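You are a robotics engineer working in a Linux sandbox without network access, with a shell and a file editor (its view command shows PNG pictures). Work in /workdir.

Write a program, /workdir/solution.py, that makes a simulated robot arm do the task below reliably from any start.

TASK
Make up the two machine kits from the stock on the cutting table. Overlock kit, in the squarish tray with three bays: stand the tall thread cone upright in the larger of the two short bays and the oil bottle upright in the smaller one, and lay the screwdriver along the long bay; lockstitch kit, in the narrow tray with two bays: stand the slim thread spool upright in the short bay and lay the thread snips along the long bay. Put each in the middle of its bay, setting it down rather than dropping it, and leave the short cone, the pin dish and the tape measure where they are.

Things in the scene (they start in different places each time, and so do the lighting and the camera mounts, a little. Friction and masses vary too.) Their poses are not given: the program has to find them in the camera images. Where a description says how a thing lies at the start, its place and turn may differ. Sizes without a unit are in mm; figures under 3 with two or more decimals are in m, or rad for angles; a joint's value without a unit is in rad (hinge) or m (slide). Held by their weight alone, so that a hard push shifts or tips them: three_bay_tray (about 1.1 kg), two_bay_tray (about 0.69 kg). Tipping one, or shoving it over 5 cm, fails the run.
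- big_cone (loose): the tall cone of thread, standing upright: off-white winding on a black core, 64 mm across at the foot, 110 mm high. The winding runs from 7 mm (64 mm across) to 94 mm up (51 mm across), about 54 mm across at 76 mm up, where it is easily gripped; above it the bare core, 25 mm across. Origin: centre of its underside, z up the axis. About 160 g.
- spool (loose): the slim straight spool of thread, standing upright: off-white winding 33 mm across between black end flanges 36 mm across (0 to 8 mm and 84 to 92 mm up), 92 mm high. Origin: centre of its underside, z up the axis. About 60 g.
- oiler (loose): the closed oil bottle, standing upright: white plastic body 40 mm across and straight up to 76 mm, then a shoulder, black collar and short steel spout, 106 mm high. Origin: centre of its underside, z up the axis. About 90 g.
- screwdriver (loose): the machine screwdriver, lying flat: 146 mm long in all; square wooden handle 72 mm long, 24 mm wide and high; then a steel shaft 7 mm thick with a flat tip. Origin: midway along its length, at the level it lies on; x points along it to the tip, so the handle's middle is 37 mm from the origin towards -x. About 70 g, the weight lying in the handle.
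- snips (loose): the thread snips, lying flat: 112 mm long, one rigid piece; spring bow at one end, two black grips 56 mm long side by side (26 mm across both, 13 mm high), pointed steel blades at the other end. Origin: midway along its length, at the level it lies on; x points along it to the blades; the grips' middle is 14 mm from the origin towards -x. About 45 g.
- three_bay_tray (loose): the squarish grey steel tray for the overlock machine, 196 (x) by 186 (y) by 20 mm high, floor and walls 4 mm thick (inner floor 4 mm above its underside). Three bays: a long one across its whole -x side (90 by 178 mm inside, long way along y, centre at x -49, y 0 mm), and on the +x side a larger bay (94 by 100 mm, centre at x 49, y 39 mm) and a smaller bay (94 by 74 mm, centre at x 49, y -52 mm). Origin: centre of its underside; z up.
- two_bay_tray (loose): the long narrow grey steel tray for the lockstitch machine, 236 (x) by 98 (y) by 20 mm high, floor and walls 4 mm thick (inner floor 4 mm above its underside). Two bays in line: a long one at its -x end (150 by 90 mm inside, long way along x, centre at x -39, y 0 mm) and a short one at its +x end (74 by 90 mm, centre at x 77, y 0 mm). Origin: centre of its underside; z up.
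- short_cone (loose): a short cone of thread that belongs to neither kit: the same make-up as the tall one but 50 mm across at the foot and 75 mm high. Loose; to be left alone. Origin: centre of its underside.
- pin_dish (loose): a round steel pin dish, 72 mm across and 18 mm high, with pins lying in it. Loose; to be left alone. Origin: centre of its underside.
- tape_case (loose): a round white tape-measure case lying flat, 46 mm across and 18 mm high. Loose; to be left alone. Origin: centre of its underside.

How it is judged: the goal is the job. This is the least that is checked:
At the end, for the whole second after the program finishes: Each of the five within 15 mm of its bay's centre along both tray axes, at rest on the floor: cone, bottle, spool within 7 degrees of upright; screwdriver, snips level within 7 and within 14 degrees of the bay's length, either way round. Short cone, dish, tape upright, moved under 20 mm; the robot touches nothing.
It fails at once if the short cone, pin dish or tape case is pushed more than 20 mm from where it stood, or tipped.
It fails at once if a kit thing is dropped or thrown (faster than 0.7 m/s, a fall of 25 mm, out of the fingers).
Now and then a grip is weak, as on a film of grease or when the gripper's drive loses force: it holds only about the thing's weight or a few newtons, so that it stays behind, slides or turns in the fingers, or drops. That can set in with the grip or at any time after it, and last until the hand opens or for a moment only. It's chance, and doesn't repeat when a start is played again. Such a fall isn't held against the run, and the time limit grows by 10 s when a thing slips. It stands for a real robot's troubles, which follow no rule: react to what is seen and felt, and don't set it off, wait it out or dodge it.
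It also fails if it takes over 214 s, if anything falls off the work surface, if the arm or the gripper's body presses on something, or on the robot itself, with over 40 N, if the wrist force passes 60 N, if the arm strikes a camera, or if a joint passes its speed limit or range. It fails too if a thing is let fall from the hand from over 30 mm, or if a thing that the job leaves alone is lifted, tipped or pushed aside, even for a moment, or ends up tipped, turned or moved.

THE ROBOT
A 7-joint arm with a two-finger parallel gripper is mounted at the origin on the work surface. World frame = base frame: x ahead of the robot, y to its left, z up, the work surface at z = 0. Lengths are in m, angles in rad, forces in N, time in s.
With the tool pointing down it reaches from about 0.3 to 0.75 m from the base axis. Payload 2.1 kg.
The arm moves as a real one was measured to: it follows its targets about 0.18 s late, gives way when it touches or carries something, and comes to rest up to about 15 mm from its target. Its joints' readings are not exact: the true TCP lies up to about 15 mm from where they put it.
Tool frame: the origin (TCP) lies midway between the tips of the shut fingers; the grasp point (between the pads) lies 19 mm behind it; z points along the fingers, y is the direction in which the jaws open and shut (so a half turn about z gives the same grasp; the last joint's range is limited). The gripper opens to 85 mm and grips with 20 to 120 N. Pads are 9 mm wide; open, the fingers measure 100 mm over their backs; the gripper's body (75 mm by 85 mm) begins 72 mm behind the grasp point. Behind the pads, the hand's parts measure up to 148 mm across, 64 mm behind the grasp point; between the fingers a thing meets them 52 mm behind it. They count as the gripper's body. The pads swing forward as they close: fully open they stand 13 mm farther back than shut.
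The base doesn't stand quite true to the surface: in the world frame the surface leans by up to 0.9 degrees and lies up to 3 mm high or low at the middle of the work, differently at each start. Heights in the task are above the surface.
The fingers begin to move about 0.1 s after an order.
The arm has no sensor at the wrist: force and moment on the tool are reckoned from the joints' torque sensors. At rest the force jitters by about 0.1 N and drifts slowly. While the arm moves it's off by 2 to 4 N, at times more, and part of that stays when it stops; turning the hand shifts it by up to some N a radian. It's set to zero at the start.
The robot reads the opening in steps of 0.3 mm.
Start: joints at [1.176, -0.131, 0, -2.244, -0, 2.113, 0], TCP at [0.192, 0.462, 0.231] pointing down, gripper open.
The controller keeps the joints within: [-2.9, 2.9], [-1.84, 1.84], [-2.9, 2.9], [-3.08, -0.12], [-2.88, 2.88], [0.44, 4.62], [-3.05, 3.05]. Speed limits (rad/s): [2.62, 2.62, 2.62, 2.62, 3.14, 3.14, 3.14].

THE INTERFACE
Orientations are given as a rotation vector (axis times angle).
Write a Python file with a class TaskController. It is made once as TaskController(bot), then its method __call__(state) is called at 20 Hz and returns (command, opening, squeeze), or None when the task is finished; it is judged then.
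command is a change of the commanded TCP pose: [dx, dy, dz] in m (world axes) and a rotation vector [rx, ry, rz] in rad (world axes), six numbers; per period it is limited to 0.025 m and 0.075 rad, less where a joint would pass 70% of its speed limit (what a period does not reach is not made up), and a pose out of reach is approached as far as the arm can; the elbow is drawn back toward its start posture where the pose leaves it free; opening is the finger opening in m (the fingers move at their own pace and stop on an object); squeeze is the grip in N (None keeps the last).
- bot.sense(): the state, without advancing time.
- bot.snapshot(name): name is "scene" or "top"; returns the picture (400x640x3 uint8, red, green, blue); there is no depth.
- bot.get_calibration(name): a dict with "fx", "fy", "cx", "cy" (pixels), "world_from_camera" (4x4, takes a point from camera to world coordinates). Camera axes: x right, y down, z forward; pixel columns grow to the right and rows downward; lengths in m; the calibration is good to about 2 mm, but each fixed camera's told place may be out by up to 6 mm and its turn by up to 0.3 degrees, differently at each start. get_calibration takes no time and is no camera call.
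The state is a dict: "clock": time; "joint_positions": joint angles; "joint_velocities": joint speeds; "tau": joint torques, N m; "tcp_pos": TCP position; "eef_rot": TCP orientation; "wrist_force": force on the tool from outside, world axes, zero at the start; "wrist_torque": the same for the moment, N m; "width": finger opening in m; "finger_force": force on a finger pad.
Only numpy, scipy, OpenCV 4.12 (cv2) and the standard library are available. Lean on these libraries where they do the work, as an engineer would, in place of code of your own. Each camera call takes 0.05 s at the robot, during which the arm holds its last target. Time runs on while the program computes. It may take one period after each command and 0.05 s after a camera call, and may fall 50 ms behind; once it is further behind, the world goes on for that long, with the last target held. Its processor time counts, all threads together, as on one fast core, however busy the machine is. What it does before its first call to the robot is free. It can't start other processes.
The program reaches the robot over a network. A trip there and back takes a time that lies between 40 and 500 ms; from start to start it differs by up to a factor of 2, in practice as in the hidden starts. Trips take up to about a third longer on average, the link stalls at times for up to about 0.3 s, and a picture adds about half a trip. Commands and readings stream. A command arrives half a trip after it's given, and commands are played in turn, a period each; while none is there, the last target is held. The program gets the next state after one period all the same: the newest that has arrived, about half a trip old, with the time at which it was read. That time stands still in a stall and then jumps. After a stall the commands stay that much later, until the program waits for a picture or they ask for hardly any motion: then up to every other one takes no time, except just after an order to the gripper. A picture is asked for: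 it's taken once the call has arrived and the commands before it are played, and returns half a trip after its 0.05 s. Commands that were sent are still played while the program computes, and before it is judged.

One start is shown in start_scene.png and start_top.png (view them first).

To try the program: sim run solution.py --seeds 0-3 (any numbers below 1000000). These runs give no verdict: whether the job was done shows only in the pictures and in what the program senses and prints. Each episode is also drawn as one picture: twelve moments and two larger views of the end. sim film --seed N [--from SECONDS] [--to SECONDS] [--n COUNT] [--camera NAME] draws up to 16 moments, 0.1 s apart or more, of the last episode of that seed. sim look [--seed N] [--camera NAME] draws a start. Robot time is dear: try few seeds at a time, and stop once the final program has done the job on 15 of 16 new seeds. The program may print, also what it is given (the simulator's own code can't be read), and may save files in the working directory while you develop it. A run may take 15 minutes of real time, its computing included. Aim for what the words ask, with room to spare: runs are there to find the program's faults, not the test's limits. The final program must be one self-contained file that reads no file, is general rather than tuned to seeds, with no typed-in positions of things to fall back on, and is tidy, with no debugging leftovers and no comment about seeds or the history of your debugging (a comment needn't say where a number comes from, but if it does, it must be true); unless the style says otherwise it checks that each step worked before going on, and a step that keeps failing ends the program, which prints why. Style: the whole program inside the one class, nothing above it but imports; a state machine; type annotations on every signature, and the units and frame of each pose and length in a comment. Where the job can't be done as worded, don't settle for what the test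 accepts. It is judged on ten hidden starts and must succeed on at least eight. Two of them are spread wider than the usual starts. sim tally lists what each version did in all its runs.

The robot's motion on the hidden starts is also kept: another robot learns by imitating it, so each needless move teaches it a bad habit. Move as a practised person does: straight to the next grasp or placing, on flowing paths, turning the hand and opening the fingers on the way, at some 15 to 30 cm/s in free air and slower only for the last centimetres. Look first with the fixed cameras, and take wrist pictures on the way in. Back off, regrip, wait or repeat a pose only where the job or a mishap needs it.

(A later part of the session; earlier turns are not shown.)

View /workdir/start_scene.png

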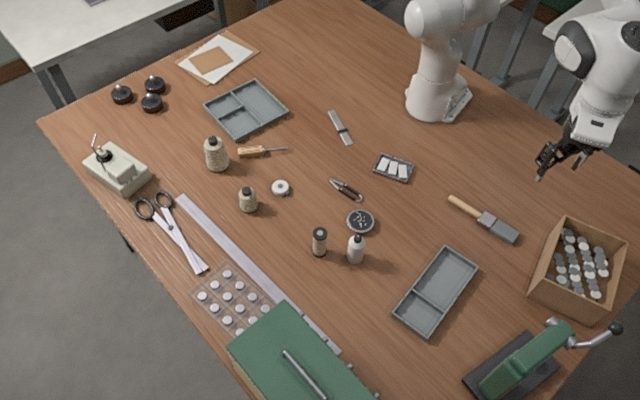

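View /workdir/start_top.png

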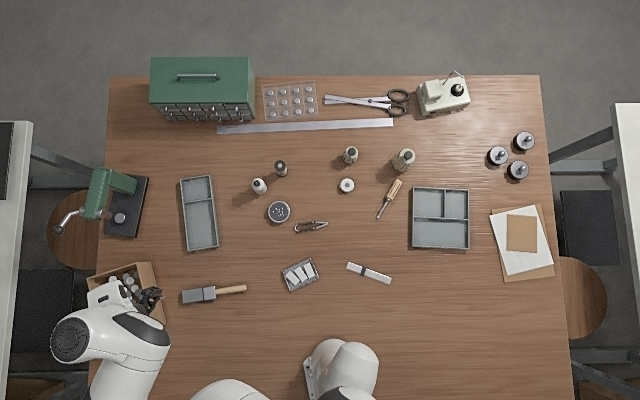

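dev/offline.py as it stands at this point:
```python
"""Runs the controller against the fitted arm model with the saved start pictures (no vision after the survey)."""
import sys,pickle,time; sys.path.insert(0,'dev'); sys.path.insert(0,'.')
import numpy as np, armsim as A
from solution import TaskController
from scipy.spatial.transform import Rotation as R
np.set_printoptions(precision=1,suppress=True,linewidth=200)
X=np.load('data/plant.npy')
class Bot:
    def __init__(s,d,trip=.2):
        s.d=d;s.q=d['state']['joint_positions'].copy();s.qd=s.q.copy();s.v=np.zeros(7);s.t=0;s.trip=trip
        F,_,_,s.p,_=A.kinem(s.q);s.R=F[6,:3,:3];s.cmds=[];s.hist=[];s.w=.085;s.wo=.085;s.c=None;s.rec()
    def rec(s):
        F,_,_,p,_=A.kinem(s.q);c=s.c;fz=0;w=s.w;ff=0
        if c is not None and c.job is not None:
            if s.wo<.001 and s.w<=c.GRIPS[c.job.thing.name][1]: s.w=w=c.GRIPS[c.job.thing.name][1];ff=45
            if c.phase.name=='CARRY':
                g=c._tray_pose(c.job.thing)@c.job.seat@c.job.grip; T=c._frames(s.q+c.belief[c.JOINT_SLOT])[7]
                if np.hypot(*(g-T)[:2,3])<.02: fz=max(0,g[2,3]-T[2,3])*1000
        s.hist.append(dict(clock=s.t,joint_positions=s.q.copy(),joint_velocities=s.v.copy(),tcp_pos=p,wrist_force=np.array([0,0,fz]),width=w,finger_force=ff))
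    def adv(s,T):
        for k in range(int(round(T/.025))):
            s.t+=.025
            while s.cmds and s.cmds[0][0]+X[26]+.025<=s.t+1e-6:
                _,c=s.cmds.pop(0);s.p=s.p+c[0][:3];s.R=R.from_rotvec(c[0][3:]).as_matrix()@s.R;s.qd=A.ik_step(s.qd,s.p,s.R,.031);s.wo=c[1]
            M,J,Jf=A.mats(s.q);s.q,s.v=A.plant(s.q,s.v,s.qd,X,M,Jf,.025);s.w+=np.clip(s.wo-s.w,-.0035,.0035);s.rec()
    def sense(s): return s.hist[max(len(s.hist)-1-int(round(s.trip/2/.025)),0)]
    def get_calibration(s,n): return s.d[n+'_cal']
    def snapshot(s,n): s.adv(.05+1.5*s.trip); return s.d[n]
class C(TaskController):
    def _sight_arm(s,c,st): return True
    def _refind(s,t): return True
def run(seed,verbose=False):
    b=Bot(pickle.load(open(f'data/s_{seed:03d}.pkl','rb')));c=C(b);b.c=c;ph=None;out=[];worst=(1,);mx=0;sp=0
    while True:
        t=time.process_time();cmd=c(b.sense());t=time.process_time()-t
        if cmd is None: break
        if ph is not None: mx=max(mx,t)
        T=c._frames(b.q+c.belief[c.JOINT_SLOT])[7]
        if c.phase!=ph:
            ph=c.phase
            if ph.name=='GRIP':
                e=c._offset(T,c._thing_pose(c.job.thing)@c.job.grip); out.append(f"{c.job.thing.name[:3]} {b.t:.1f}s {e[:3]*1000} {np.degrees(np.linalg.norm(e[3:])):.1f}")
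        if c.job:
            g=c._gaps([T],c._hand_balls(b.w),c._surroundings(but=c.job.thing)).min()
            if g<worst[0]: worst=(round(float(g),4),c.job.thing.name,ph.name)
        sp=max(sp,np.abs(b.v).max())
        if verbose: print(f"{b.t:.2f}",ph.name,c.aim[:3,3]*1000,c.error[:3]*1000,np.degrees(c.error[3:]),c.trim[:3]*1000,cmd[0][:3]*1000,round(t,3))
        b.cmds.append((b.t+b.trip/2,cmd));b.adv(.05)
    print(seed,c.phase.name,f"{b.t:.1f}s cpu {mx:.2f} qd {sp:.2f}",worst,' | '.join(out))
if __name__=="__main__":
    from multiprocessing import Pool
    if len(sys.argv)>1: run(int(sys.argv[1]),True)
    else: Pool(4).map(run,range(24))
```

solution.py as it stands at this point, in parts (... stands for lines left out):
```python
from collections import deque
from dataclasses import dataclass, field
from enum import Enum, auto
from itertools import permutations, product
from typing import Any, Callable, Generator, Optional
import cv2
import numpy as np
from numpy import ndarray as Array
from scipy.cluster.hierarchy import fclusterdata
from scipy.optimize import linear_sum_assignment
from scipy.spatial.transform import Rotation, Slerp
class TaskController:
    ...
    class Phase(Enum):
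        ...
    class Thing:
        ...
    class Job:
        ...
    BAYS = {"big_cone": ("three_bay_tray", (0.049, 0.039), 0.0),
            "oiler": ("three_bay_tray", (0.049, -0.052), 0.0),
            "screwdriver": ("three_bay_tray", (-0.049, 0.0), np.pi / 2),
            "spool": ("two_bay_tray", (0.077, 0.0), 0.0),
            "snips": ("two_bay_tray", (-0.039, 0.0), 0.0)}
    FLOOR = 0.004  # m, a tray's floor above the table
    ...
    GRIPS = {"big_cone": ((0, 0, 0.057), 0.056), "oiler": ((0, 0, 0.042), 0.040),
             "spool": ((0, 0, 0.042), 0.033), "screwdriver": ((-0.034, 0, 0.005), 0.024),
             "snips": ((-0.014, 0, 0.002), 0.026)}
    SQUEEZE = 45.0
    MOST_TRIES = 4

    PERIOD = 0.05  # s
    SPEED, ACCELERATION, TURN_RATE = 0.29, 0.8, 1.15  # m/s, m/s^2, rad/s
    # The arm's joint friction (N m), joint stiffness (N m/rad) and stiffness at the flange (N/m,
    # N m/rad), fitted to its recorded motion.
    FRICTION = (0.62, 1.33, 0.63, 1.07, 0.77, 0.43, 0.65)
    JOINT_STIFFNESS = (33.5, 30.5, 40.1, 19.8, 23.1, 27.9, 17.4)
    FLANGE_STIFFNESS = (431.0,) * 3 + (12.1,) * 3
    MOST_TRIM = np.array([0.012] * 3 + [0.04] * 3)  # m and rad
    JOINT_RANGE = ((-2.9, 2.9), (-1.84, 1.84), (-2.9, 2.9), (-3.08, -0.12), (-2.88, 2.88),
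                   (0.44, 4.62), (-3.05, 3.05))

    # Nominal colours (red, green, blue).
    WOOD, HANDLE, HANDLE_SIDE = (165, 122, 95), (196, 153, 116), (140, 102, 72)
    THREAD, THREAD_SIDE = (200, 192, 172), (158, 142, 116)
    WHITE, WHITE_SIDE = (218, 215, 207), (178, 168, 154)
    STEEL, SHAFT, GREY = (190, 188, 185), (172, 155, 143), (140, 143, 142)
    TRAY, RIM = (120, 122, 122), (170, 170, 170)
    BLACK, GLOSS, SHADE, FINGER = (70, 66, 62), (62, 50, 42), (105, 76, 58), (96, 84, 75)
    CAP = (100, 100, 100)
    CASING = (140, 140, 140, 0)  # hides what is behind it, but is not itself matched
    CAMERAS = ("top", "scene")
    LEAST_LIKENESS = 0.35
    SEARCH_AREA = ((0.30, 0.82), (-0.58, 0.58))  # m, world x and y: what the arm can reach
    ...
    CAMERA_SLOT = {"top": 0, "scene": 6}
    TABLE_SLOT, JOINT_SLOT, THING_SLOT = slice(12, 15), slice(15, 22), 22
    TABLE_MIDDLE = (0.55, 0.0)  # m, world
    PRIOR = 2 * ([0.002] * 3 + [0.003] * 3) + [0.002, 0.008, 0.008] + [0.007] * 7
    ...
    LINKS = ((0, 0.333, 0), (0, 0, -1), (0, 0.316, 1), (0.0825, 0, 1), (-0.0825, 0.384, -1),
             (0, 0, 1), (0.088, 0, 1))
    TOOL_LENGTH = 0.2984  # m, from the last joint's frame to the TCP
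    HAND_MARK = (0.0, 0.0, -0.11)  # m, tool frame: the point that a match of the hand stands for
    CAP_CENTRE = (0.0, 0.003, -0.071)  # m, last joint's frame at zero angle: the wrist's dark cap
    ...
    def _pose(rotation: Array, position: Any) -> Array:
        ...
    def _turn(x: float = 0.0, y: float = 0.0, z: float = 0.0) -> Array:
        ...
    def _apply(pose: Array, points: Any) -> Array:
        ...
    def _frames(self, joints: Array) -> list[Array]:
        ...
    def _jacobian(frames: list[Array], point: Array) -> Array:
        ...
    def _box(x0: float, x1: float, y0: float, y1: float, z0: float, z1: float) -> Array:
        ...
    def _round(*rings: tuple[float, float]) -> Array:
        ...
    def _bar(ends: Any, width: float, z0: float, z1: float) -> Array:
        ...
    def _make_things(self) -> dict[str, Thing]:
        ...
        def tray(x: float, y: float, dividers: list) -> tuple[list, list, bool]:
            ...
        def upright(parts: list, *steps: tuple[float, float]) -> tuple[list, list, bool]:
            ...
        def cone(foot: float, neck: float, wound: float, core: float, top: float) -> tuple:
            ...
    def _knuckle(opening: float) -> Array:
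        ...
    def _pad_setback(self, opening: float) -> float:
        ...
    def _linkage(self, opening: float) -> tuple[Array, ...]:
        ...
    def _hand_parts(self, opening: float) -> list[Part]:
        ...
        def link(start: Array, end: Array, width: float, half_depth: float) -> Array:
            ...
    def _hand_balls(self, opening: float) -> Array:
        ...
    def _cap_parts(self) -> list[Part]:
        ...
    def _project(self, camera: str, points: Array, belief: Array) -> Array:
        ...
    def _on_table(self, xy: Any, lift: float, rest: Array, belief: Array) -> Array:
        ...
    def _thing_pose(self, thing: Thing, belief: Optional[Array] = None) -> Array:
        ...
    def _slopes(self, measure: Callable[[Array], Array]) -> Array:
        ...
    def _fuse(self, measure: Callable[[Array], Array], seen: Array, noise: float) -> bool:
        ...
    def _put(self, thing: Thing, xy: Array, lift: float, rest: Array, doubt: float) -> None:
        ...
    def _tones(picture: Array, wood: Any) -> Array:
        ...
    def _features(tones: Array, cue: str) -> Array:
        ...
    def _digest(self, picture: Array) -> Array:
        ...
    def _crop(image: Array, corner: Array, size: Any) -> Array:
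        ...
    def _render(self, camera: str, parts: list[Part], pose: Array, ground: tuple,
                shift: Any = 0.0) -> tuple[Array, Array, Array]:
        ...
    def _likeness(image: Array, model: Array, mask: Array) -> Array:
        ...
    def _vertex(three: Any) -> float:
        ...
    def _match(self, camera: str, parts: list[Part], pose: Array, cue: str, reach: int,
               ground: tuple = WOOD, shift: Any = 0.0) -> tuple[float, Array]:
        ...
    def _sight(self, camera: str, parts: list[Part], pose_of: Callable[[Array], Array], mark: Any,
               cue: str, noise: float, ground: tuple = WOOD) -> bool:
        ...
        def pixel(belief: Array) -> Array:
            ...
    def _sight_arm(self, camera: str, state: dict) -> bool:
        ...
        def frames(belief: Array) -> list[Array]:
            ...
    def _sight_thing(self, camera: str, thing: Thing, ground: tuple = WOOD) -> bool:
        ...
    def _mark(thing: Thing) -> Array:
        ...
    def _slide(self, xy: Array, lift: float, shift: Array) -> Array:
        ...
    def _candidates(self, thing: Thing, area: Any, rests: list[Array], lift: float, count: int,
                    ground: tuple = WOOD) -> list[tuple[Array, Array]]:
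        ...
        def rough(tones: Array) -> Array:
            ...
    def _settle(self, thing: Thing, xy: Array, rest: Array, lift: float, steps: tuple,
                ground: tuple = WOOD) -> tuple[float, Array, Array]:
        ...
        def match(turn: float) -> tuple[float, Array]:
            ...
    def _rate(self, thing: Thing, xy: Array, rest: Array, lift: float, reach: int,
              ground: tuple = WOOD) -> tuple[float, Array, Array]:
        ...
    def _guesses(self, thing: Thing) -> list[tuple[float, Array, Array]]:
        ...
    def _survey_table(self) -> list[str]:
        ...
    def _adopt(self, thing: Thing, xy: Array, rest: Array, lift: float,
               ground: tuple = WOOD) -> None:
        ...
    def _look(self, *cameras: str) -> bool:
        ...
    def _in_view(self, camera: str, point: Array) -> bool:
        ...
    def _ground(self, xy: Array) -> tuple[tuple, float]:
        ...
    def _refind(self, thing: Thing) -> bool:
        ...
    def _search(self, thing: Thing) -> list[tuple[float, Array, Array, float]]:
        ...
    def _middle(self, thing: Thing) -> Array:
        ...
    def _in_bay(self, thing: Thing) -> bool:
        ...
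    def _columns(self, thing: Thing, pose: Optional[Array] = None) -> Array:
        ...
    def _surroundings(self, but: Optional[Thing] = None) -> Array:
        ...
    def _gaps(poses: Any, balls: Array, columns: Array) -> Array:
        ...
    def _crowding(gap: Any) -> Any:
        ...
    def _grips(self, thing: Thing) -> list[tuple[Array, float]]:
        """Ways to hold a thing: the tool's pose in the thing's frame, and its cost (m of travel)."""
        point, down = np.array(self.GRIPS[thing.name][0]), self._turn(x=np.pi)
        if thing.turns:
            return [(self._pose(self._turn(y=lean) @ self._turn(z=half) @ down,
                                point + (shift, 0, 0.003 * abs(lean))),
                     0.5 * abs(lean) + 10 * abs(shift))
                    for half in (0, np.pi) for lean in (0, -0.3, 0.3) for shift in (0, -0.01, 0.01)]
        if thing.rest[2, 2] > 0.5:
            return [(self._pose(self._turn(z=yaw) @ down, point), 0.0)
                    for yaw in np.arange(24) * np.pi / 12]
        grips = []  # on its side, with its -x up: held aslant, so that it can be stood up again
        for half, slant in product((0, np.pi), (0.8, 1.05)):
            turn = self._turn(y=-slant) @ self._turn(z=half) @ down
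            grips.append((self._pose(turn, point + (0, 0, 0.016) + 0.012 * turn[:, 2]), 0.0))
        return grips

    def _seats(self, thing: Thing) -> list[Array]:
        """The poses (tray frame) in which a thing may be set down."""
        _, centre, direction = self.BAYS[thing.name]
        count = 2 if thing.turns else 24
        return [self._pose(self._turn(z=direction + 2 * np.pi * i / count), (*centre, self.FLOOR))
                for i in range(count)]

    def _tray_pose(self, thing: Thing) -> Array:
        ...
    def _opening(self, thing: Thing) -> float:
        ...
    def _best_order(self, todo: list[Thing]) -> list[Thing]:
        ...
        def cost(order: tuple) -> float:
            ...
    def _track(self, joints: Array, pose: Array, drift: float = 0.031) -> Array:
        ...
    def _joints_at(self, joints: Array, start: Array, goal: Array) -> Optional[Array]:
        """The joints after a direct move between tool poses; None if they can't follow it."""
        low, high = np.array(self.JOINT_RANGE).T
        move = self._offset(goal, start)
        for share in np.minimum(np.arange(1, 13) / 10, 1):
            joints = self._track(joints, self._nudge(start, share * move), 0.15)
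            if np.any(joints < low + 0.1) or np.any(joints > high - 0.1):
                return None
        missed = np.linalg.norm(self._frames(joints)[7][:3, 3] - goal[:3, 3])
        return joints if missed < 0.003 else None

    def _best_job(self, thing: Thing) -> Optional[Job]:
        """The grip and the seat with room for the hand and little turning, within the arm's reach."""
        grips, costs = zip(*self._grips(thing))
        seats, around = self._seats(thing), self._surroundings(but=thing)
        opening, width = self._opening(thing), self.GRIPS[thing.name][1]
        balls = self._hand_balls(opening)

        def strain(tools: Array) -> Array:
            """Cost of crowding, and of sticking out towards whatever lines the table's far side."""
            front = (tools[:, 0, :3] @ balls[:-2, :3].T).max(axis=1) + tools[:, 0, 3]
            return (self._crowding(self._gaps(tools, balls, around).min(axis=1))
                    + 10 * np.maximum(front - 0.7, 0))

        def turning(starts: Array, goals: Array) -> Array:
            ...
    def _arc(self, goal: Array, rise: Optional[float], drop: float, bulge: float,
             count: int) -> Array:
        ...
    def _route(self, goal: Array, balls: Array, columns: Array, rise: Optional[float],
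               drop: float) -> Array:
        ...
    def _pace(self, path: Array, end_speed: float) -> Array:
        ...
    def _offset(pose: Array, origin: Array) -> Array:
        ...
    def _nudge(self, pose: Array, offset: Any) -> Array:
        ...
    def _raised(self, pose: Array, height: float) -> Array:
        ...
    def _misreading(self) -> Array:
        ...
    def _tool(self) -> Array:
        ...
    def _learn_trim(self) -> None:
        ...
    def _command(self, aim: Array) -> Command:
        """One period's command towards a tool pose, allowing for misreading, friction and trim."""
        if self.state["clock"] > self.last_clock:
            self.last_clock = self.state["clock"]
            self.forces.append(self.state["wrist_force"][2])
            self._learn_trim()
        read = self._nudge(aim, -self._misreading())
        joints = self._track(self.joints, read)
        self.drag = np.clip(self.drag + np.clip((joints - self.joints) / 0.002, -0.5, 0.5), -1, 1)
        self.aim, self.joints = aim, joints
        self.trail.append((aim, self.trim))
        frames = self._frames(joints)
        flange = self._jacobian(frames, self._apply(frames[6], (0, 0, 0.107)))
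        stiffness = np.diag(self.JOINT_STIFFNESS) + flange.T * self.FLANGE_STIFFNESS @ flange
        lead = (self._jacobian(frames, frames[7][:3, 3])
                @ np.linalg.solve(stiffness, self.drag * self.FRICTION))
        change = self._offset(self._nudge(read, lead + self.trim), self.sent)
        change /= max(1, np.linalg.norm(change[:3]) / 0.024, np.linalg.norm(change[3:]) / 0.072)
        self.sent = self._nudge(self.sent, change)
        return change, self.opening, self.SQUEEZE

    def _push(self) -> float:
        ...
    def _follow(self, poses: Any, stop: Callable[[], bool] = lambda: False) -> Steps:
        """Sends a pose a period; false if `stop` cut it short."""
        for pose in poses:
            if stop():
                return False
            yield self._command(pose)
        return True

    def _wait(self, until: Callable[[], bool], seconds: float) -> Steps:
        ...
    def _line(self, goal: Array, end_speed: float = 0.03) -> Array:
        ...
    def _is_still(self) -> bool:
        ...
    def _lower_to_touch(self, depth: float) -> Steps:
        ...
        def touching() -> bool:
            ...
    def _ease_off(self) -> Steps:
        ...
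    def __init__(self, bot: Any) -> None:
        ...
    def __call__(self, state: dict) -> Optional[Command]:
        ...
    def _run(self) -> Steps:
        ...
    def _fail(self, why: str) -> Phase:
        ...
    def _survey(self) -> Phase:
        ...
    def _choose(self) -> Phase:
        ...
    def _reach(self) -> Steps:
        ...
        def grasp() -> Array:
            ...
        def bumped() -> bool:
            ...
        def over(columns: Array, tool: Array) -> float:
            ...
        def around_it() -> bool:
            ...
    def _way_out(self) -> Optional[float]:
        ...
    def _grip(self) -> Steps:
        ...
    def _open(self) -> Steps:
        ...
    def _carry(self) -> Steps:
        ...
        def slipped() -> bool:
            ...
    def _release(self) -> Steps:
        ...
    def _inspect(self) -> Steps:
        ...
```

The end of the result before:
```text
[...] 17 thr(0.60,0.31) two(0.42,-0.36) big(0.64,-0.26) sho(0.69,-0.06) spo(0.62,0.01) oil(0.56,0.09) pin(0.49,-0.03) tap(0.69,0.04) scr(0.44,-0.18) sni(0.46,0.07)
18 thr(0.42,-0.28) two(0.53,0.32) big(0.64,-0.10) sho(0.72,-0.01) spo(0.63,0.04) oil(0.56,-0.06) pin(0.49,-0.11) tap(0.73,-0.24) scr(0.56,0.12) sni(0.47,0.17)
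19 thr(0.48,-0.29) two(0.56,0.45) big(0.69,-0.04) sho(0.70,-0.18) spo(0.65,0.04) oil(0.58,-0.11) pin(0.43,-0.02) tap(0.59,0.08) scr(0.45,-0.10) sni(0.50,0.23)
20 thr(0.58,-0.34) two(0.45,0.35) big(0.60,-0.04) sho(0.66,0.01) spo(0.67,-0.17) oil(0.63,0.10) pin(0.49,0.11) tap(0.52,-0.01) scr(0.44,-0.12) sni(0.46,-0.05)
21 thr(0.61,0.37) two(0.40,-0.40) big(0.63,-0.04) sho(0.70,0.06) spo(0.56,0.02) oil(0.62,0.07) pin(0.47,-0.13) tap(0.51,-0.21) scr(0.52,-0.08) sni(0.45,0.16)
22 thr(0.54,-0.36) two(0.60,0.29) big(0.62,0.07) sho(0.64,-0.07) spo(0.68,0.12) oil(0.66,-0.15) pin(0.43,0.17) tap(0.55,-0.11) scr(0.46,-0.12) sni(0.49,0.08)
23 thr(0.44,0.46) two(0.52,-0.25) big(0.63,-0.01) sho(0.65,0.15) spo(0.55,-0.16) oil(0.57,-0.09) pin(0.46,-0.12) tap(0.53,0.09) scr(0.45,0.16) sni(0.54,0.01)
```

```bash
cd /workdir; export OPENBLAS_NUM_THREADS=1; sed -i 's/cmd\[0\]\[:3\]\*1000,round(t,3))/cmd[0][:3]*1000,round(t,3),np.array2string(b.q,precision=2))/; s/Pool(4).map(run,range(24))/\n        with Pool(4) as P: P.map(run,range(24))/; s/.join(out))/.join(out),flush=True)/' dev/offline.py; python3 dev/offline.py 11 > /tmp/o.txt; awk '$1>26.7 && NR%3==0' /tmp/o.txt | cut -c1-190; for s in 2 3 8 9 20 21; do python3 dev/offline.py $s | tail -1; done
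```

```text
26.85 GRIP [547.4 119.5   2.2] [ 1.8 -2.1  0. ] [-0.1 -0.3 -0.4] [1.6 1.6 0. ] [-0.8  0.5 -0.3] 0.001 [ 0.43  0.4  -0.13 -2.23 -0.53  2.64 -1.33]
27.70 CARRY [547.4 119.5  14. ] [-0.5 -2.6  0.7] [-0.3 -0.1 -0.2] [1.3 0.4 0. ] [-4.3 -0.9  7.9] 0.001 [ 0.43  0.42 -0.13 -2.23 -0.53  2.65 -1.33]
27.85 CARRY [544.4 114.2  36.8] [-0.5 -2.6  0.7] [-0.3 -0.1 -0.2] [ 1.2 -0.3  0. ] [-1.9 -4.8  7.5] 0.001 [ 0.43  0.42 -0.13 -2.23 -0.53  2.65 -1.33]
28.00 CARRY [529.2  87.9  58.3] [-0.8 -2.6 -0. ] [-0.3 -0.1 -0.2] [ 1.1 -0.6  0. ] [ -4.8 -12.    6.7] 0.001 [ 0.43  0.4  -0.13 -2.23 -0.52  2.64 -1.33]
28.15 CARRY [508.8  52.7  72.3] [-2.4 -0.9  0.3] [-0.1  0.1 -0.1] [ 0.3 -0.7  0. ] [ -7.4 -11.7   3.9] 0.001 [ 0.43  0.35 -0.14 -2.24 -0.52  2.62 -1.36]
28.30 CARRY [487.8  16.3  81.2] [-3.9  2.8  0.3] [-0.1  0.4 -0.7] [-0.2 -0.1  0. ] [ -7.2 -12.    2.5] 0.001 [ 0.4   0.27 -0.15 -2.31 -0.54  2.62 -1.43]
28.45 CARRY [466.4 -20.7  86.8] [-9.6  5.1  1.1] [ 0.5  0.6 -0.4] [-0.1 -0.   0. ] [ -7.3 -12.1   1.5] 0.001 [ 0.36  0.16 -0.17 -2.41 -0.58  2.65 -1.53]
28.60 CARRY [444.9 -57.8  89.8] [-12.7   7.4   0.3] [1.  0.5 0.3] [-0.1  0.   0. ] [ -7.3 -12.1   0.7] 0.001 [ 0.3   0.06 -0.21 -2.53 -0.63  2.7  -1.65]
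28.75 CARRY [423.3 -95.1  90.4] [-12.4   7.3   0.5] [1.1 0.3 1.1] [-0.1  0.   0. ] [ -7.2 -12.1  -0.1] 0.001 [ 0.24 -0.03 -0.25 -2.63 -0.66  2.76 -1.8 ]
28.90 CARRY [ 401.8 -132.3   88.2] [-10.6   6.2   1. ] [1.  0.  1.7] [-0.1  0.   0. ] [ -6.9 -11.4  -1.2] 0.001 [ 0.17 -0.1  -0.31 -2.72 -0.69  2.82 -1.96]
29.05 CARRY [ 380.5 -169.2   82.5] [-8.4  4.9  1.2] [ 0.8 -0.2  2.1] [-0.1  0.   0. ] [ -6.3 -11.2  -2.4] 0.001 [ 0.12 -0.17 -0.39 -2.8  -0.7   2.88 -2.16]
29.20 CARRY [ 360.3 -204.1   70.9] [-6.   3.4  1. ] [ 0.4 -0.3  2.5] [-0.1  0.   0. ] [ -5.8 -11.8  -6.8] 0.001 [ 0.08 -0.21 -0.5  -2.86 -0.69  2.93 -2.38]
29.35 CARRY [ 348.1 -225.3   54.2] [-3.6  2.   0.5] [-0.  -0.3  2.7] [-0.1  0.   0. ] [-3.7 -5.9 -5.8] 0.001 [ 0.08 -0.23 -0.65 -2.9  -0.64  2.98 -2.64]
29.50 CARRY [ 345.2 -230.2   36.4] [-1.4  0.6  0.7] [-0.7 -0.1  3.1] [-0.  0.  0.] [-0.5 -1.4 -4.4] 0.001 [ 0.15 -0.23 -0.84 -2.92 -0.53  3.03 -2.94]
29.65 CARRY [ 345.2 -230.2   24.1] [ 0.9 -1.6  2. ] [-1.9  0.3  3.2] [-0.  0.  0.] [ 3.6  1.2 -2.6] 0.001 [ 0.36 -0.2  -1.11 -2.93 -0.35  3.09 -3.21]
29.80 CARRY [ 345.2 -230.2   16.2] [ 0.6 -8.2  4.1] [-3.3  0.6  3.8] [ 0.  -0.2  0. ] [-0.1 -0.4 -2.8] 0.001 [ 0.76 -0.17 -1.49 -2.93 -0.14  3.16 -3.43]
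29.95 CARRY [ 345.2 -230.2   11.2] [ 2.9 -9.4  0.2] [-3.1  0.1  3.1] [ 1. -4.  0.] [ 0.4 -1.5 -1.7] 0.001 [ 1.14 -0.16 -1.83 -2.92 -0.01  3.22 -3.54]
30.10 CARRY [ 345.2 -230.2    7.9] [-1.3 -7.   0. ] [-1.9  0.2  1.7] [ 0.5 -5.9  0. ] [-0.5 -0.4 -1.1] 0.001 [ 1.38 -0.16 -2.04 -2.91  0.06  3.26 -3.61]
30.25 CARRY [ 345.2 -230.2    4.9] [-3.  -1.8  0.1] [-0.3  0.2  0.5] [-1.1 -4.8  0. ] [-0.6  0.6 -1.1] 0.001 [ 1.54 -0.16 -2.18 -2.9   0.13  3.29 -3.68]
30.40 CARRY [ 345.2 -230.2    1.9] [-2.8  3.  -0.3] [ 1.1  0.  -0.4] [-1.7 -2.9  0. ] [-0.1  0.4 -1.1] 0.001 [ 1.62 -0.16 -2.24 -2.9   0.19  3.31 -3.75]
30.55 CARRY [ 345.2 -230.2   -1.1] [-1.3  4.3 -1.1] [ 1.5 -0.1 -0.8] [-1.3 -2.2  0. ] [ 0.1  0.1 -1.1] 0.001 [ 1.63 -0.18 -2.25 -2.9   0.24  3.31 -3.79]
30.70 CARRY [ 345.2 -230.2   -4.1] [ 0.9  3.9 -1. ] [ 1.2 -0.2 -0.7] [-0.8 -1.7  0. ] [ 0.1  0.1 -1.1] 0.001 [ 1.63 -0.19 -2.25 -2.9   0.27  3.32 -3.82]
30.85 CARRY [ 345.2 -230.2   -7.1] [ 2.   3.2 -0.8] [ 0.9 -0.2 -0.6] [-0.3 -0.8  0. ] [ 0.1  0.2 -1.1] 0.001 [ 1.65 -0.21 -2.26 -2.89  0.31  3.33 -3.86]
Giving up: the big_cone is out of reach.
2 DONE 40.8s cpu 0.03 qd 1.06 (0.0042, 'spool', 'REACH') oil 5.5s [ 0.5 -2.   2.8] 0.4 | scr 12.0s [-1.   0.9  2.2] 0.3 | sni 19.2s [-1.3 -0.3  3.5] 0.9 | spo 26.1s [-0.8 -0.6  2.6] 0.2 | big 32.6s [-0.2 -2.1  2.4] 0.2
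3 DONE 39.2s cpu 0.03 qd 1.32 (0.0028, 'screwdriver', 'REACH') sni 5.3s [-0.6 -1.1  2. ] 0.4 | spo 11.9s [-0.9  1.3  2.4] 0.3 | scr 17.9s [ 0.1 -0.5  1.9] 0.1 | big 25.1s [-2.1 -1.7  2.3] 0.3 | oil 31.5s [ 0.2 -1.3  2.7] 0.2
8 DONE 40.7s cpu 0.03 qd 1.05 (0.0047, 'big_cone', 'REACH') oil 5.4s [ 0.8 -1.3  2.5] 0.4 | scr 11.4s [-0.2 -0.8  3.1] 0.1 | spo 18.1s [-1.3  1.2  2.3] 0.2 | sni 25.1s [-1.8  0.6  3.5] 0.2 | big 32.1s [-0.9 -0.6  2.3] 0.3
9 DONE 40.2s cpu 0.03 qd 1.22 (0.0034, 'snips', 'REACH') spo 5.5s [ 0.1 -1.5  2.8] 0.3 | sni 11.8s [-1.3  0.4  3.1] 1.0 | scr 18.0s [-0.5  0.7  3.1] 0.5 | big 24.7s [ 0.  -1.3  2.6] 0.2 | oil 31.6s [ 1.1 -3.3  2.3] 0.3
20 DONE 42.7s cpu 0.03 qd 1.46 (0.0043, 'snips', 'INSPECT') big 5.8s [-0.  -2.   2.7] 0.4 | spo 12.3s [-1.  -3.3  2.5] 0.6 | oil 20.2s [0.4 1.7 2.6] 0.2 | scr 28.4s [-0.5  2.   2.4] 0.2 | sni 35.5s [-1.2 -0.8  2.1] 0.1
21 DONE 42.9s cpu 0.03 qd 1.47 (0.0017, 'screwdriver', 'REACH') spo 5.5s [ 0.1 -1.2  2.8] 0.3 | scr 13.2s [-1.3 -1.1  0.6] 0.1 | oil 20.6s [0.1 0.6 2.5] 0.3 | big 27.5s [0.2 0.4 2.6] 0.2 | sni 35.2s [-0.4 -0.1  2.2] 0.3
```

```bash
cd /workdir; export OPENBLAS_NUM_THREADS=1; python3 - <<'E'
s=open('solution.py').read()
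def rep(a,b):
    global s
    assert s.count(a)==1,(s.count(a),a)
    s=s.replace(a,b)
rep('''    # The arm's joint friction (N m), joint stiffness (N m/rad) and stiffness at the flange (N/m,
    # N m/rad), fitted to its recorded motion.
''','''    # The arm's joint friction (N m), and its stiffness (N m/rad, N/m) and damping (N m s/rad,
    # N s/m) at the joints and at the flange, fitted to its recorded motion.
''')
rep('''    MOST_TRIM =''','''    JOINT_DAMPING = (2.9, 6.0, 3.4, 5.1, 1.2, 3.7, 2.6)
    FLANGE_DAMPING = (43.0,) * 3 + (1.5,) * 3
    LAG = 0.135  # s, by which all joints are made to follow alike
    MOST_TRIM =''')
rep('''        self.aim, self.joints = aim, joints
''','''        rates = (joints - self.joints) / self.PERIOD
        self.aim, self.joints = aim, joints
''')
rep('''        lead = (self._jacobian(frames, frames[7][:3, 3])
                @ np.linalg.solve(stiffness, self.drag * self.FRICTION))
''','''        damping = np.diag(self.JOINT_DAMPING) + flange.T * self.FLANGE_DAMPING @ flange
        behind = np.linalg.solve(stiffness, self.drag * self.FRICTION + damping @ rates)
        lead = self._jacobian(frames, frames[7][:3, 3]) @ (behind - self.LAG * rates)
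''')
rep("0.29, 0.8, 1.15","0.27, 0.8, 1.1")
rep('''            if stop():
                return False
            yield self._command(pose)
''','''            start, move = self.aim, self._offset(pose, self.aim)
            ahead = self._track(self.joints, self._nudge(pose, -self._misreading()))
            count = int(np.clip(np.abs(ahead - self.joints).max() / 0.075 + 1, 1, 4))
            for i in range(count):
                if stop():
                    return False
                yield self._command(self._nudge(start, move * (i + 1) / count))
''')
rep('"""Sends a pose a period; false if `stop` cut it short."""','"""Sends a pose a period, slower if a joint would race; false if `stop` cut it short."""')
rep("0.5 * abs(lean) + 10 * abs(shift))","1.5 * abs(lean) + 10 * abs(shift))")
i=s.index("        if thing.rest[2, 2] > 0.5:\n            return [(self._pose"); j=s.index("    def _seats")
s=s[:i]+'''        if thing.rest[2, 2] > 0.5:  # held leaning only where that is needed to reach far
            ways = [(yaw, 0.0, 0.0) for yaw in np.arange(24) * np.pi / 12]
            ways += product(np.arange(12) * np.pi / 6, [0.3], (0.0, np.pi))
        else:  # on its side, with its -x up: held aslant, so that it can be stood up again
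            ways = product([np.pi], (0.8, 1.05), (0.0, np.pi))
        turns = [(self._turn(z=yaw) @ self._turn(y=lean) @ self._turn(z=half) @ down, lean)
                 for yaw, lean, half in ways]
        return [(self._pose(turn, point + 0.015 * (turn[:, 2] + (0, 0, 1))), lean)
                for turn, lean in turns]

'''+s[j:]
rep("if np.any(joints < low + 0.1) or np.any(joints > high - 0.1):","if np.any(joints < low + 0.2) or np.any(joints > high - 0.2):")
rep('''        move = self._offset(goal, start)
        for share in np.minimum''','''        move = self._offset(goal, start)
        if np.linalg.norm(move[3:]) > 2.9:
            return None
        for share in np.minimum''')
rep('''            """Cost of crowding, and of sticking out towards whatever lines the table's far side."""
''','''            """Cost of crowding, of stretching the arm, and of sticking out towards whatever lines
            the table's far side."""
            wrist = tools[:, :3, 3] - self.TOOL_LENGTH * tools[:, :3, 2]
            stretch = np.hypot(np.hypot(*wrist[:, :2].T) - 0.088, wrist[:, 2] - 0.25)
''')
rep("+ 10 * np.maximum(front - 0.7, 0))","+ 25 * np.maximum(stretch - 0.685, 0) + 10 * np.maximum(front - 0.7, 0))")
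rep('''        def strain(tools: Array) -> Array:''','''        def strain(tools: Array) -> Array:''')
rep('''            return (self._crowding(self._gaps(tools, balls, around).min(axis=1))
''','''            near = self._gaps(tools[:1], np.zeros((1, 4)), around)[0] < 0.2
            return (self._crowding(self._gaps(tools, balls, around[near]).min(axis=1, initial=1))
''')
open('solution.py','w').write(s)
E
python3 dev/offline.py | sort -n;  python3 dev/offline.py 11 > /tmp/o.txt; awk 'NR%2==0' /tmp/o.txt | sed -n '95,116p' | cut -c1-120
cat > dev/logged.py <<'E'
import pickle, time, numpy as np
_ns={"__name__":"sol"}
import sys,types
_m=types.ModuleType("sol"); sys.modules["sol"]=_m
exec(compile(open("/workdir/solution.py").read(),"solution.py","exec"),_m.__dict__)
np.set_printoptions(precision=1,suppress=True,linewidth=200)
class Spy:
    def __init__(s,bot): s.b=bot; s.shots=[]; s.last=None
    def get_calibration(s,n): return s.b.get_calibration(n)
    def sense(s): return s.b.sense()
    def snapshot(s,n):
        im=s.b.snapshot(n); st=s.b.sense()
        if n=="top" or not s.shots or "scene" in s.shots[-1]: s.shots.append({})
        s.shots[-1][n]=im; s.shots[-1][n+"_s"]=st
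        return im
class TaskController(_m.TaskController):
    def __init__(s,bot):
        s.spy=Spy(bot); s.log=[]; s.ph=None; s.msg=[]
        super().__init__(s.spy)
    def _fuse(s,m,seen,noise):
        e=seen-m(s.belief); ok=super()._fuse(m,seen,noise); s.msg.append("%s%s"%(e,"" if ok else "!")); return ok
    def _look(s,*c):
        s.msg=[]; a=s.aim[:3,3].copy(); r=super()._look(*c)
        print("      look",r," ".join(s.msg),"step",(s.aim[:3,3]-a)*1000); return r
    def _refind(s,t):
        r=super()._refind(t); P=np.linalg.inv(s._tray_pose(t))@s._thing_pose(t)
        print("      refind",t.name,r,(P[:2,3]-s.BAYS[t.name][1])*1000,"yaw %.1f"%np.degrees(np.arctan2(P[1,0],P[0,0])) if t.turns else "up %.1f"%P[2,2]); return r
    def __call__(s,state):
        t=time.process_time(); c=super().__call__(state); t=time.process_time()-t
        if s.phase!=s.ph:
            s.ph=s.phase
            if s.ph.name!="REACH": print("%.1f"%s.state["clock"],s.ph.name,s.job and s.job.thing.name,"err",s._offset(s.aim,s._tool())[:3]*1000,"w %.1f ff %.0f push %.1f cpu %.2f"%(s.state["width"]*1000,s.state["finger_force"],s._push(),t))
        s.log.append(dict(state=state,phase=s.phase.name,aim=s.aim,sent=s.sent,tool=s._tool(),opening=s.opening,push=s._push(),trim=s.trim,joints=s.joints,thing=s.job and s.job.thing.name,cpu=t))
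        if c is None:
            k=int(abs(s.lenses["top"]["world_from_camera"][0,3])*1e8)%1000000; print("id",k,"joints",s.belief[15:22]*1000)
            pickle.dump(dict(shots=s.spy.shots,log=s.log,cal=s.lenses),open("/workdir/data/r_%d.pkl"%k,"wb"))
        return c
E
```

```text
0 DONE 44.8s cpu 0.03 qd 1.05 (0.002, 'big_cone', 'REACH') oil 5.7s [-0.5 -1.5  3.5] 0.4 | scr 12.7s [-0.9  0.6  1.9] 0.1 | sni 20.0s [-0.3 -1.1  2.2] 0.1 | big 27.8s [-0.7  0.4  3.1] 0.2 | spo 36.5s [-0.7  1.7  3.2] 0.0
Giving up: the big_cone is out of reach.
1 DONE 40.3s cpu 0.04 qd 1.33 (0.0035, 'spool', 'REACH') sni 4.7s [-1.  -0.7  2.2] 0.2 | spo 11.3s [-1.   0.3  3.1] 0.3 | oil 18.2s [-0.3 -0.3  3.3] 0.4 | big 25.6s [ 0.2 -1.   3.2] 0.3 | scr 32.7s [0.1 2.4 1.8] 0.3
2 DONE 41.7s cpu 0.03 qd 0.99 (0.0039, 'spool', 'REACH') oil 5.6s [-0.4 -2.2  3.5] 0.5 | scr 12.2s [-0.6  0.5  2.1] 0.1 | sni 19.6s [-0.8 -0.   1.9] 0.7 | spo 26.7s [-0.6 -0.4  3.1] 0.3 | big 33.3s [-0.4 -1.6  3.1] 0.3
3 DONE 40.0s cpu 0.03 qd 1.21 (0.0032, 'screwdriver', 'REACH') sni 5.4s [-1.5 -0.   2.1] 0.2 | spo 12.1s [-0.9  1.1  3.1] 0.4 | scr 18.2s [-0.  -0.5  1.9] 0.1 | big 25.6s [-0.2 -1.   3.2] 0.3 | oil 32.1s [ 0.1 -1.2  3.3] 0.3
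4 DONE 42.4s cpu 0.03 qd 1.02 (0.0055, 'screwdriver', 'REACH') spo 5.8s [-0.3 -0.4  3. ] 0.2 | oil 13.2s [-0.7 -1.8  3.1] 0.3 | sni 20.7s [-0.5 -0.9  2. ] 0.2 | scr 28.0s [-0.4 -0.3  3.5] 0.2 | big 35.7s [0.8 0.3 3.2] 0.2
5 DONE 39.8s cpu 0.03 qd 0.91 (0.0034, 'big_cone', 'REACH') sni 4.9s [-0.7 -1.4  1.8] 0.3 | big 10.8s [ 0.  -0.1  3.1] 0.2 | spo 17.8s [-0.3 -1.   3.2] 0.2 | oil 25.4s [0.  2.5 3.2] 0.4 | scr 33.0s [-1.1  1.2  3.4] 0.7
6 DONE 41.7s cpu 0.04 qd 0.94 (0.0035, 'big_cone', 'REACH') spo 5.5s [-0.3 -0.9  3.1] 0.4 | oil 13.1s [ 0.  -1.   3.2] 0.2 | scr 19.6s [ 0.3 -0.6  1.9] 0.9 | sni 26.7s [-0.9  0.3  2.1] 0.1 | big 33.1s [-0.1 -2.4  3.1] 0.4
7 DONE 39.7s cpu 0.04 qd 1.53 (0.0036, 'oiler', 'REACH') spo 5.0s [-0.1 -1.3  3.3] 0.3 | sni 11.7s [-0.8 -0.   1.8] 0.1 | oil 18.6s [ 0.2 -0.8  3.2] 0.4 | big 26.7s [ 0.6 -0.   3.3] 0.1 | scr 33.3s [-0.6 -0.7  2. ] 0.3
8 DONE 41.3s cpu 0.03 qd 0.98 (0.0039, 'big_cone', 'REACH') oil 5.5s [-0.1 -1.4  3.2] 0.4 | scr 11.5s [ 0.4 -1.1  3.5] 0.2 | spo 18.4s [0.1 0.9 3.2] 0.2 | sni 25.5s [-0.6  0.6  2. ] 0.1 | big 32.6s [ 0.1 -0.6  3.2] 0.4
9 DONE 41.1s cpu 0.03 qd 1.13 (0.0044, 'snips', 'REACH') spo 5.6s [-0.6 -1.5  3.4] 0.4 | sni 12.0s [-0.9  0.1  3.4] 0.8 | scr 18.4s [-0.2  0.1  1.9] 0.3 | big 25.2s [-0.3 -0.9  3.2] 0.2 | oil 32.3s [ 0.2 -3.1  3.1] 0.2
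10 DONE 44.2s cpu 0.04 qd 1.32 (0.0034, 'oiler', 'REACH') big 5.7s [-0.3 -0.5  3.1] 0.3 | spo 13.1s [0.1 0.9 3.2] 0.1 | sni 21.3s [-0.5  2.   1.9] 0.1 | oil 28.7s [0.8 0.6 3.2] 0.4 | scr 36.6s [-0.8 -0.5  2. ] 0.2
11 FAILED 32.8s cpu 0.03 qd 1.73 (0.0055, 'snips', 'GRIP') spo 6.1s [-0.3 -0.3  3. ] 0.2 | oil 13.4s [ 0.2 -1.2  3.2] 0.4 | scr 20.5s [-0.2 -1.8  2.1] 0.9 | sni 27.4s [-1.2  1.5  3.5] 0.5
12 DONE 42.7s cpu 0.03 qd 0.90 (0.0031, 'oiler', 'REACH') spo 5.9s [-0.3 -0.3  3. ] 0.2 | scr 12.8s [ 0.5 -1.3  1.8] 0.5 | big 20.5s [ 0.5 -0.2  3.2] 0.3 | sni 27.4s [-0.3  0.6  2. ] 0.9 | oil 34.8s [-0.1  0.4  3.2] 0.3
13 DONE 41.8s cpu 0.03 qd 1.38 (0.0029, 'oiler', 'REACH') spo 5.5s [-0.6 -0.8  3.4] 0.3 | sni 12.2s [ 0.9 -1.7  1.9] 0.1 | oil 19.3s [ 0.6 -0.1  3.1] 0.3 | scr 27.5s [-0.3  1.3  2.1] 0.1 | big 34.6s [ 0.5 -0.1  3.2] 0.2
14 DONE 43.4s cpu 0.03 qd 1.41 (0.005, 'screwdriver', 'REACH') sni 5.5s [-1.5  0.2  2.1] 0.2 | scr 12.4s [-0.2 -2.1  1.7] 0.1 | big 20.1s [-0.1 -0.3  3.1] 0.2 | spo 26.7s [-0.9 -0.7  3.1] 0.2 | oil 34.3s [-0.7  2.9  3.2] 0.4
15 DONE 41.2s cpu 0.03 qd 1.06 (0.0039, 'spool', 'REACH') big 5.8s [-0.5 -1.1  3.1] 0.4 | scr 13.1s [-1.   0.4  3.5] 0.1 | oil 20.7s [0.1 0.5 3.1] 0.2 | sni 27.4s [-0.1  0.4  2.1] 0.1 | spo 34.0s [-0.7 -0.2  3. ] 0.2
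16 DONE 45.3s cpu 0.03 qd 1.07 (0.0037, 'oiler', 'REACH') big 5.8s [-0.2 -0.3  3.1] 0.2 | spo 13.3s [0.  0.  3.2] 0.2 | scr 21.9s [-0.4  0.6  1.7] 0.2 | sni 29.9s [-0.4  0.   2.1] 0.1 | oil 36.8s [0.1 1.2 3.1] 0.2
17 DONE 43.0s cpu 0.03 qd 1.07 (0.0053, 'snips', 'REACH') oil 5.5s [-0.4 -1.1  3.5] 0.4 | sni 12.0s [-0.2  0.   2.1] 0.1 | scr 19.2s [-0.6  1.   2.1] 0.9 | spo 27.0s [-0.2  0.6  3.2] 0.2 | big 33.8s [0.  0.2 3. ] 0.2
18 DONE 40.1s cpu 0.03 qd 1.30 (0.0056, 'screwdriver', 'REACH') spo 5.8s [-0.5 -1.8  3.2] 0.4 | sni 12.3s [0.2 0.2 2. ] 0.8 | scr 18.8s [-0.1 -1.6  2. ] 0.3 | big 25.9s [-0.1 -1.1  3.2] 0.4 | oil 32.4s [-0.2 -1.6  3.3] 0.3
19 DONE 42.4s cpu 0.03 qd 0.86 (0.0047, 'snips', 'REACH') big 6.1s [-0.3 -0.3  3.1] 0.2 | scr 12.9s [-1.1  0.4  1.9] 0.1 | oil 20.1s [ 0.  -1.1  3.2] 0.3 | spo 27.8s [-0.1  0.6  3.2] 0.3 | sni 35.0s [-0.3  0.4  1.9] 0.1
20 DONE 43.5s cpu 0.03 qd 1.38 (0.0051, 'snips', 'INSPECT') big 5.9s [-0.8 -2.2  3.5] 0.6 | spo 12.5s [-1.2 -3.2  3.2] 0.6 | oil 20.7s [-0.3  1.2  3.2] 0.2 | scr 29.0s [-0.2  1.8  2.2] 0.1 | sni 36.3s [-0.7 -0.4  2.1] 0.1
21 DONE 44.1s cpu 0.03 qd 1.20 (0.0039, 'screwdriver', 'REACH') spo 5.6s [-0.6 -1.2  3.4] 0.4 | scr 13.4s [-1.5 -0.4  3.4] 0.1 | oil 21.0s [-0.2  0.1  3.2] 0.4 | big 28.1s [-0.1 -0.2  3.2] 0.3 | sni 36.2s [-0.2 -0.3  2.1] 0.3
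22 DONE 40.0s cpu 0.03 qd 1.35 (0.0046, 'spool', 'REACH') sni 5.2s [-1.4 -0.8  2. ] 0.3 | spo 11.6s [-0.7 -0.1  2.9] 0.6 | big 18.0s [-0.7  0.   3.2] 0.2 | scr 25.2s [-0.3  0.5  2. ] 1.0 | oil 32.0s [-0.3 -2.3  3.1] 0.2
23 DONE 42.2s cpu 0.03 qd 1.14 (0.0044, 'spool', 'REACH') big 5.9s [-0.6 -1.6  3.3] 0.4 | sni 14.2s [-0.3 -0.7  2.1] 0.2 | spo 21.0s [0.  0.8 3.2] 0.4 | oil 26.9s [-0.7 -0.9  3.2] 0.2 | scr 34.6s [-0.5 -0.8  2. ] 0.1
11.90 REACH [ 606.5 -163.2  158.7] [-2.3  4.1 -1.2] [0.  0.4 0.5] [-0.1 -0.1  0. ] [10.9  8.7 -0.1] 0.001 [-0.33  0.19 -
12.00 REACH [ 627.  -146.2  156.2] [-1.6  3.3 -2.4] [-0.   0.4  0.3] [-0.1 -0.   0. ] [10.9  8.7 -1.3] 0.001 [-0.3   0.2
12.10 REACH [ 647.1 -129.5  150.6] [-1.1  1.9 -3. ] [-0.   0.4  0.1] [-0.1 -0.   0. ] [10.6  8.6 -2.9] 0.001 [-0.27  0.2
12.20 REACH [ 664.1 -115.3  140.3] [-0.6  1.  -3.1] [-0.   0.4 -0.1] [-0. -0.  0.] [ 7.4  7.9 -5.2] 0.001 [-0.24  0.29 -
12.30 REACH [ 672.7 -108.2  127.4] [-0.5  0.5 -2.9] [-0.   0.3 -0.2] [-0. -0.  0.] [ 3.1  4.3 -6.6] 0.001 [-0.22  0.34 -
12.40 REACH [ 674.  -107.1  111.7] [-0.7  0.4 -2.6] [-0.1  0.3 -0.3] [-0. -0.  0.] [-1.5  1.  -8.5] 0.001 [-0.19  0.39 -
12.50 REACH [ 674.  -107.1   92.4] [-0.9  0.2 -2.3] [-0.1  0.3 -0.3] [-0. -0.  0.] [ -2.2   0.2 -10.1] 0.001 [-0.17  0.4
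12.60 REACH [ 674.  -107.1   77.5] [-0.5 -0.5 -1.3] [-0.   0.4 -0.5] [-0. -0.  0.] [-0.2 -0.1 -7.4] 0.001 [-0.15  0.48 -
12.70 REACH [ 674.  -107.1   66.5] [ 1.5 -1.7  0.1] [ 0.   0.2 -0.7] [ 0. -0.  0.] [-0.2 -0.1 -5.5] 0.001 [-0.14  0.51 -
12.80 REACH [ 674.  -107.1   58.3] [ 2.3 -2.8 -0. ] [ 0.1  0.2 -0.7] [ 0.6 -0.7  0. ] [ 0.2 -0.5 -4.1] 0.001 [-0.14  0.5
12.90 REACH [ 674.  -107.1   52.3] [ 0.8 -3.   0. ] [ 0.2  0.1 -0.4] [ 0.8 -1.5  0. ] [-0.1 -0.3 -3. ] 0.001 [-0.14  0.5
13.00 REACH [ 674.  -107.1   47.7] [ 0.3 -2.5 -0.5] [ 0.2 -0.1 -0.2] [ 0.6 -1.9  0. ] [-0.2 -0.1 -2.2] 0.001 [-0.14  0.5
13.10 REACH [ 674.  -107.1   44.4] [ 0.2 -1.9  0. ] [ 0.2 -0.2 -0.1] [ 0.5 -2.   0. ] [-0.2  0.  -1.6] 0.001 [-0.14  0.6
13.20 REACH [ 674.  -107.1   43. ] [ 0.2 -1.2  0. ] [ 0.2 -0.2  0. ] [ 0.4 -1.8  0. ] [-0.4  0.2 -0.6] 0.001 [-0.14  0.6
13.30 REACH [ 674.  -107.1   43. ] [ 0.1 -0.2  0. ] [ 0.2 -0.2  0.1] [ 0.6 -1.6  0. ] [0.1 0.2 0. ] 0.001 [-0.14  0.63 -
14.10 CARRY [ 674.  -107.1   45.1] [-0.8  1.9  0.9] [0.3 0.  0.2] [ 0.5 -1.2  0. ] [-2.8  1.   3.2] 0.027 [-0.14  0.64 -
14.20 CARRY [ 674.  -107.1   54.8] [-0.9  1.9  0.9] [0.3 0.  0.2] [ 0.2 -0.6  0. ] [-1.4  0.7  7.1] 0.001 [-0.14  0.64 -
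14.30 CARRY [ 674.  -107.1   72.5] [-0.9  1.9  0.9] [0.3 0.  0.2] [ 0.  -0.2  0. ] [1.8 0.2 9.2] 0.001 [-0.14  0.64 -0.0
14.40 CARRY [ 674.  -107.1   96.7] [-0.9  1.9  0.9] [0.3 0.  0.2] [-0.1 -0.   0. ] [ 0.1  0.5 12.1] 0.001 [-0.14  0.64 -
14.50 CARRY [ 674.  -107.1  116. ] [-0.9  2.   0.4] [0.3 0.  0.2] [-0.1  0.1  0. ] [0.5 0.3 9.5] 0.001 [-0.14  0.63 -0.0
14.60 CARRY [ 672.3 -101.7  130.1] [-0.   1.8 -0. ] [ 0.3 -0.1  0.2] [-0.   0.3  0. ] [-4.3  2.6  6.6] 0.001 [-0.14  0.6
14.70 CARRY [667.1 -85.5 142.5] [ 0.6  1.6 -0. ] [ 0.2 -0.3  0.3] [0.3 0.5 0. ] [-6.   6.8  5.6] 0.001 [-0.15  0.58 -0.0
```

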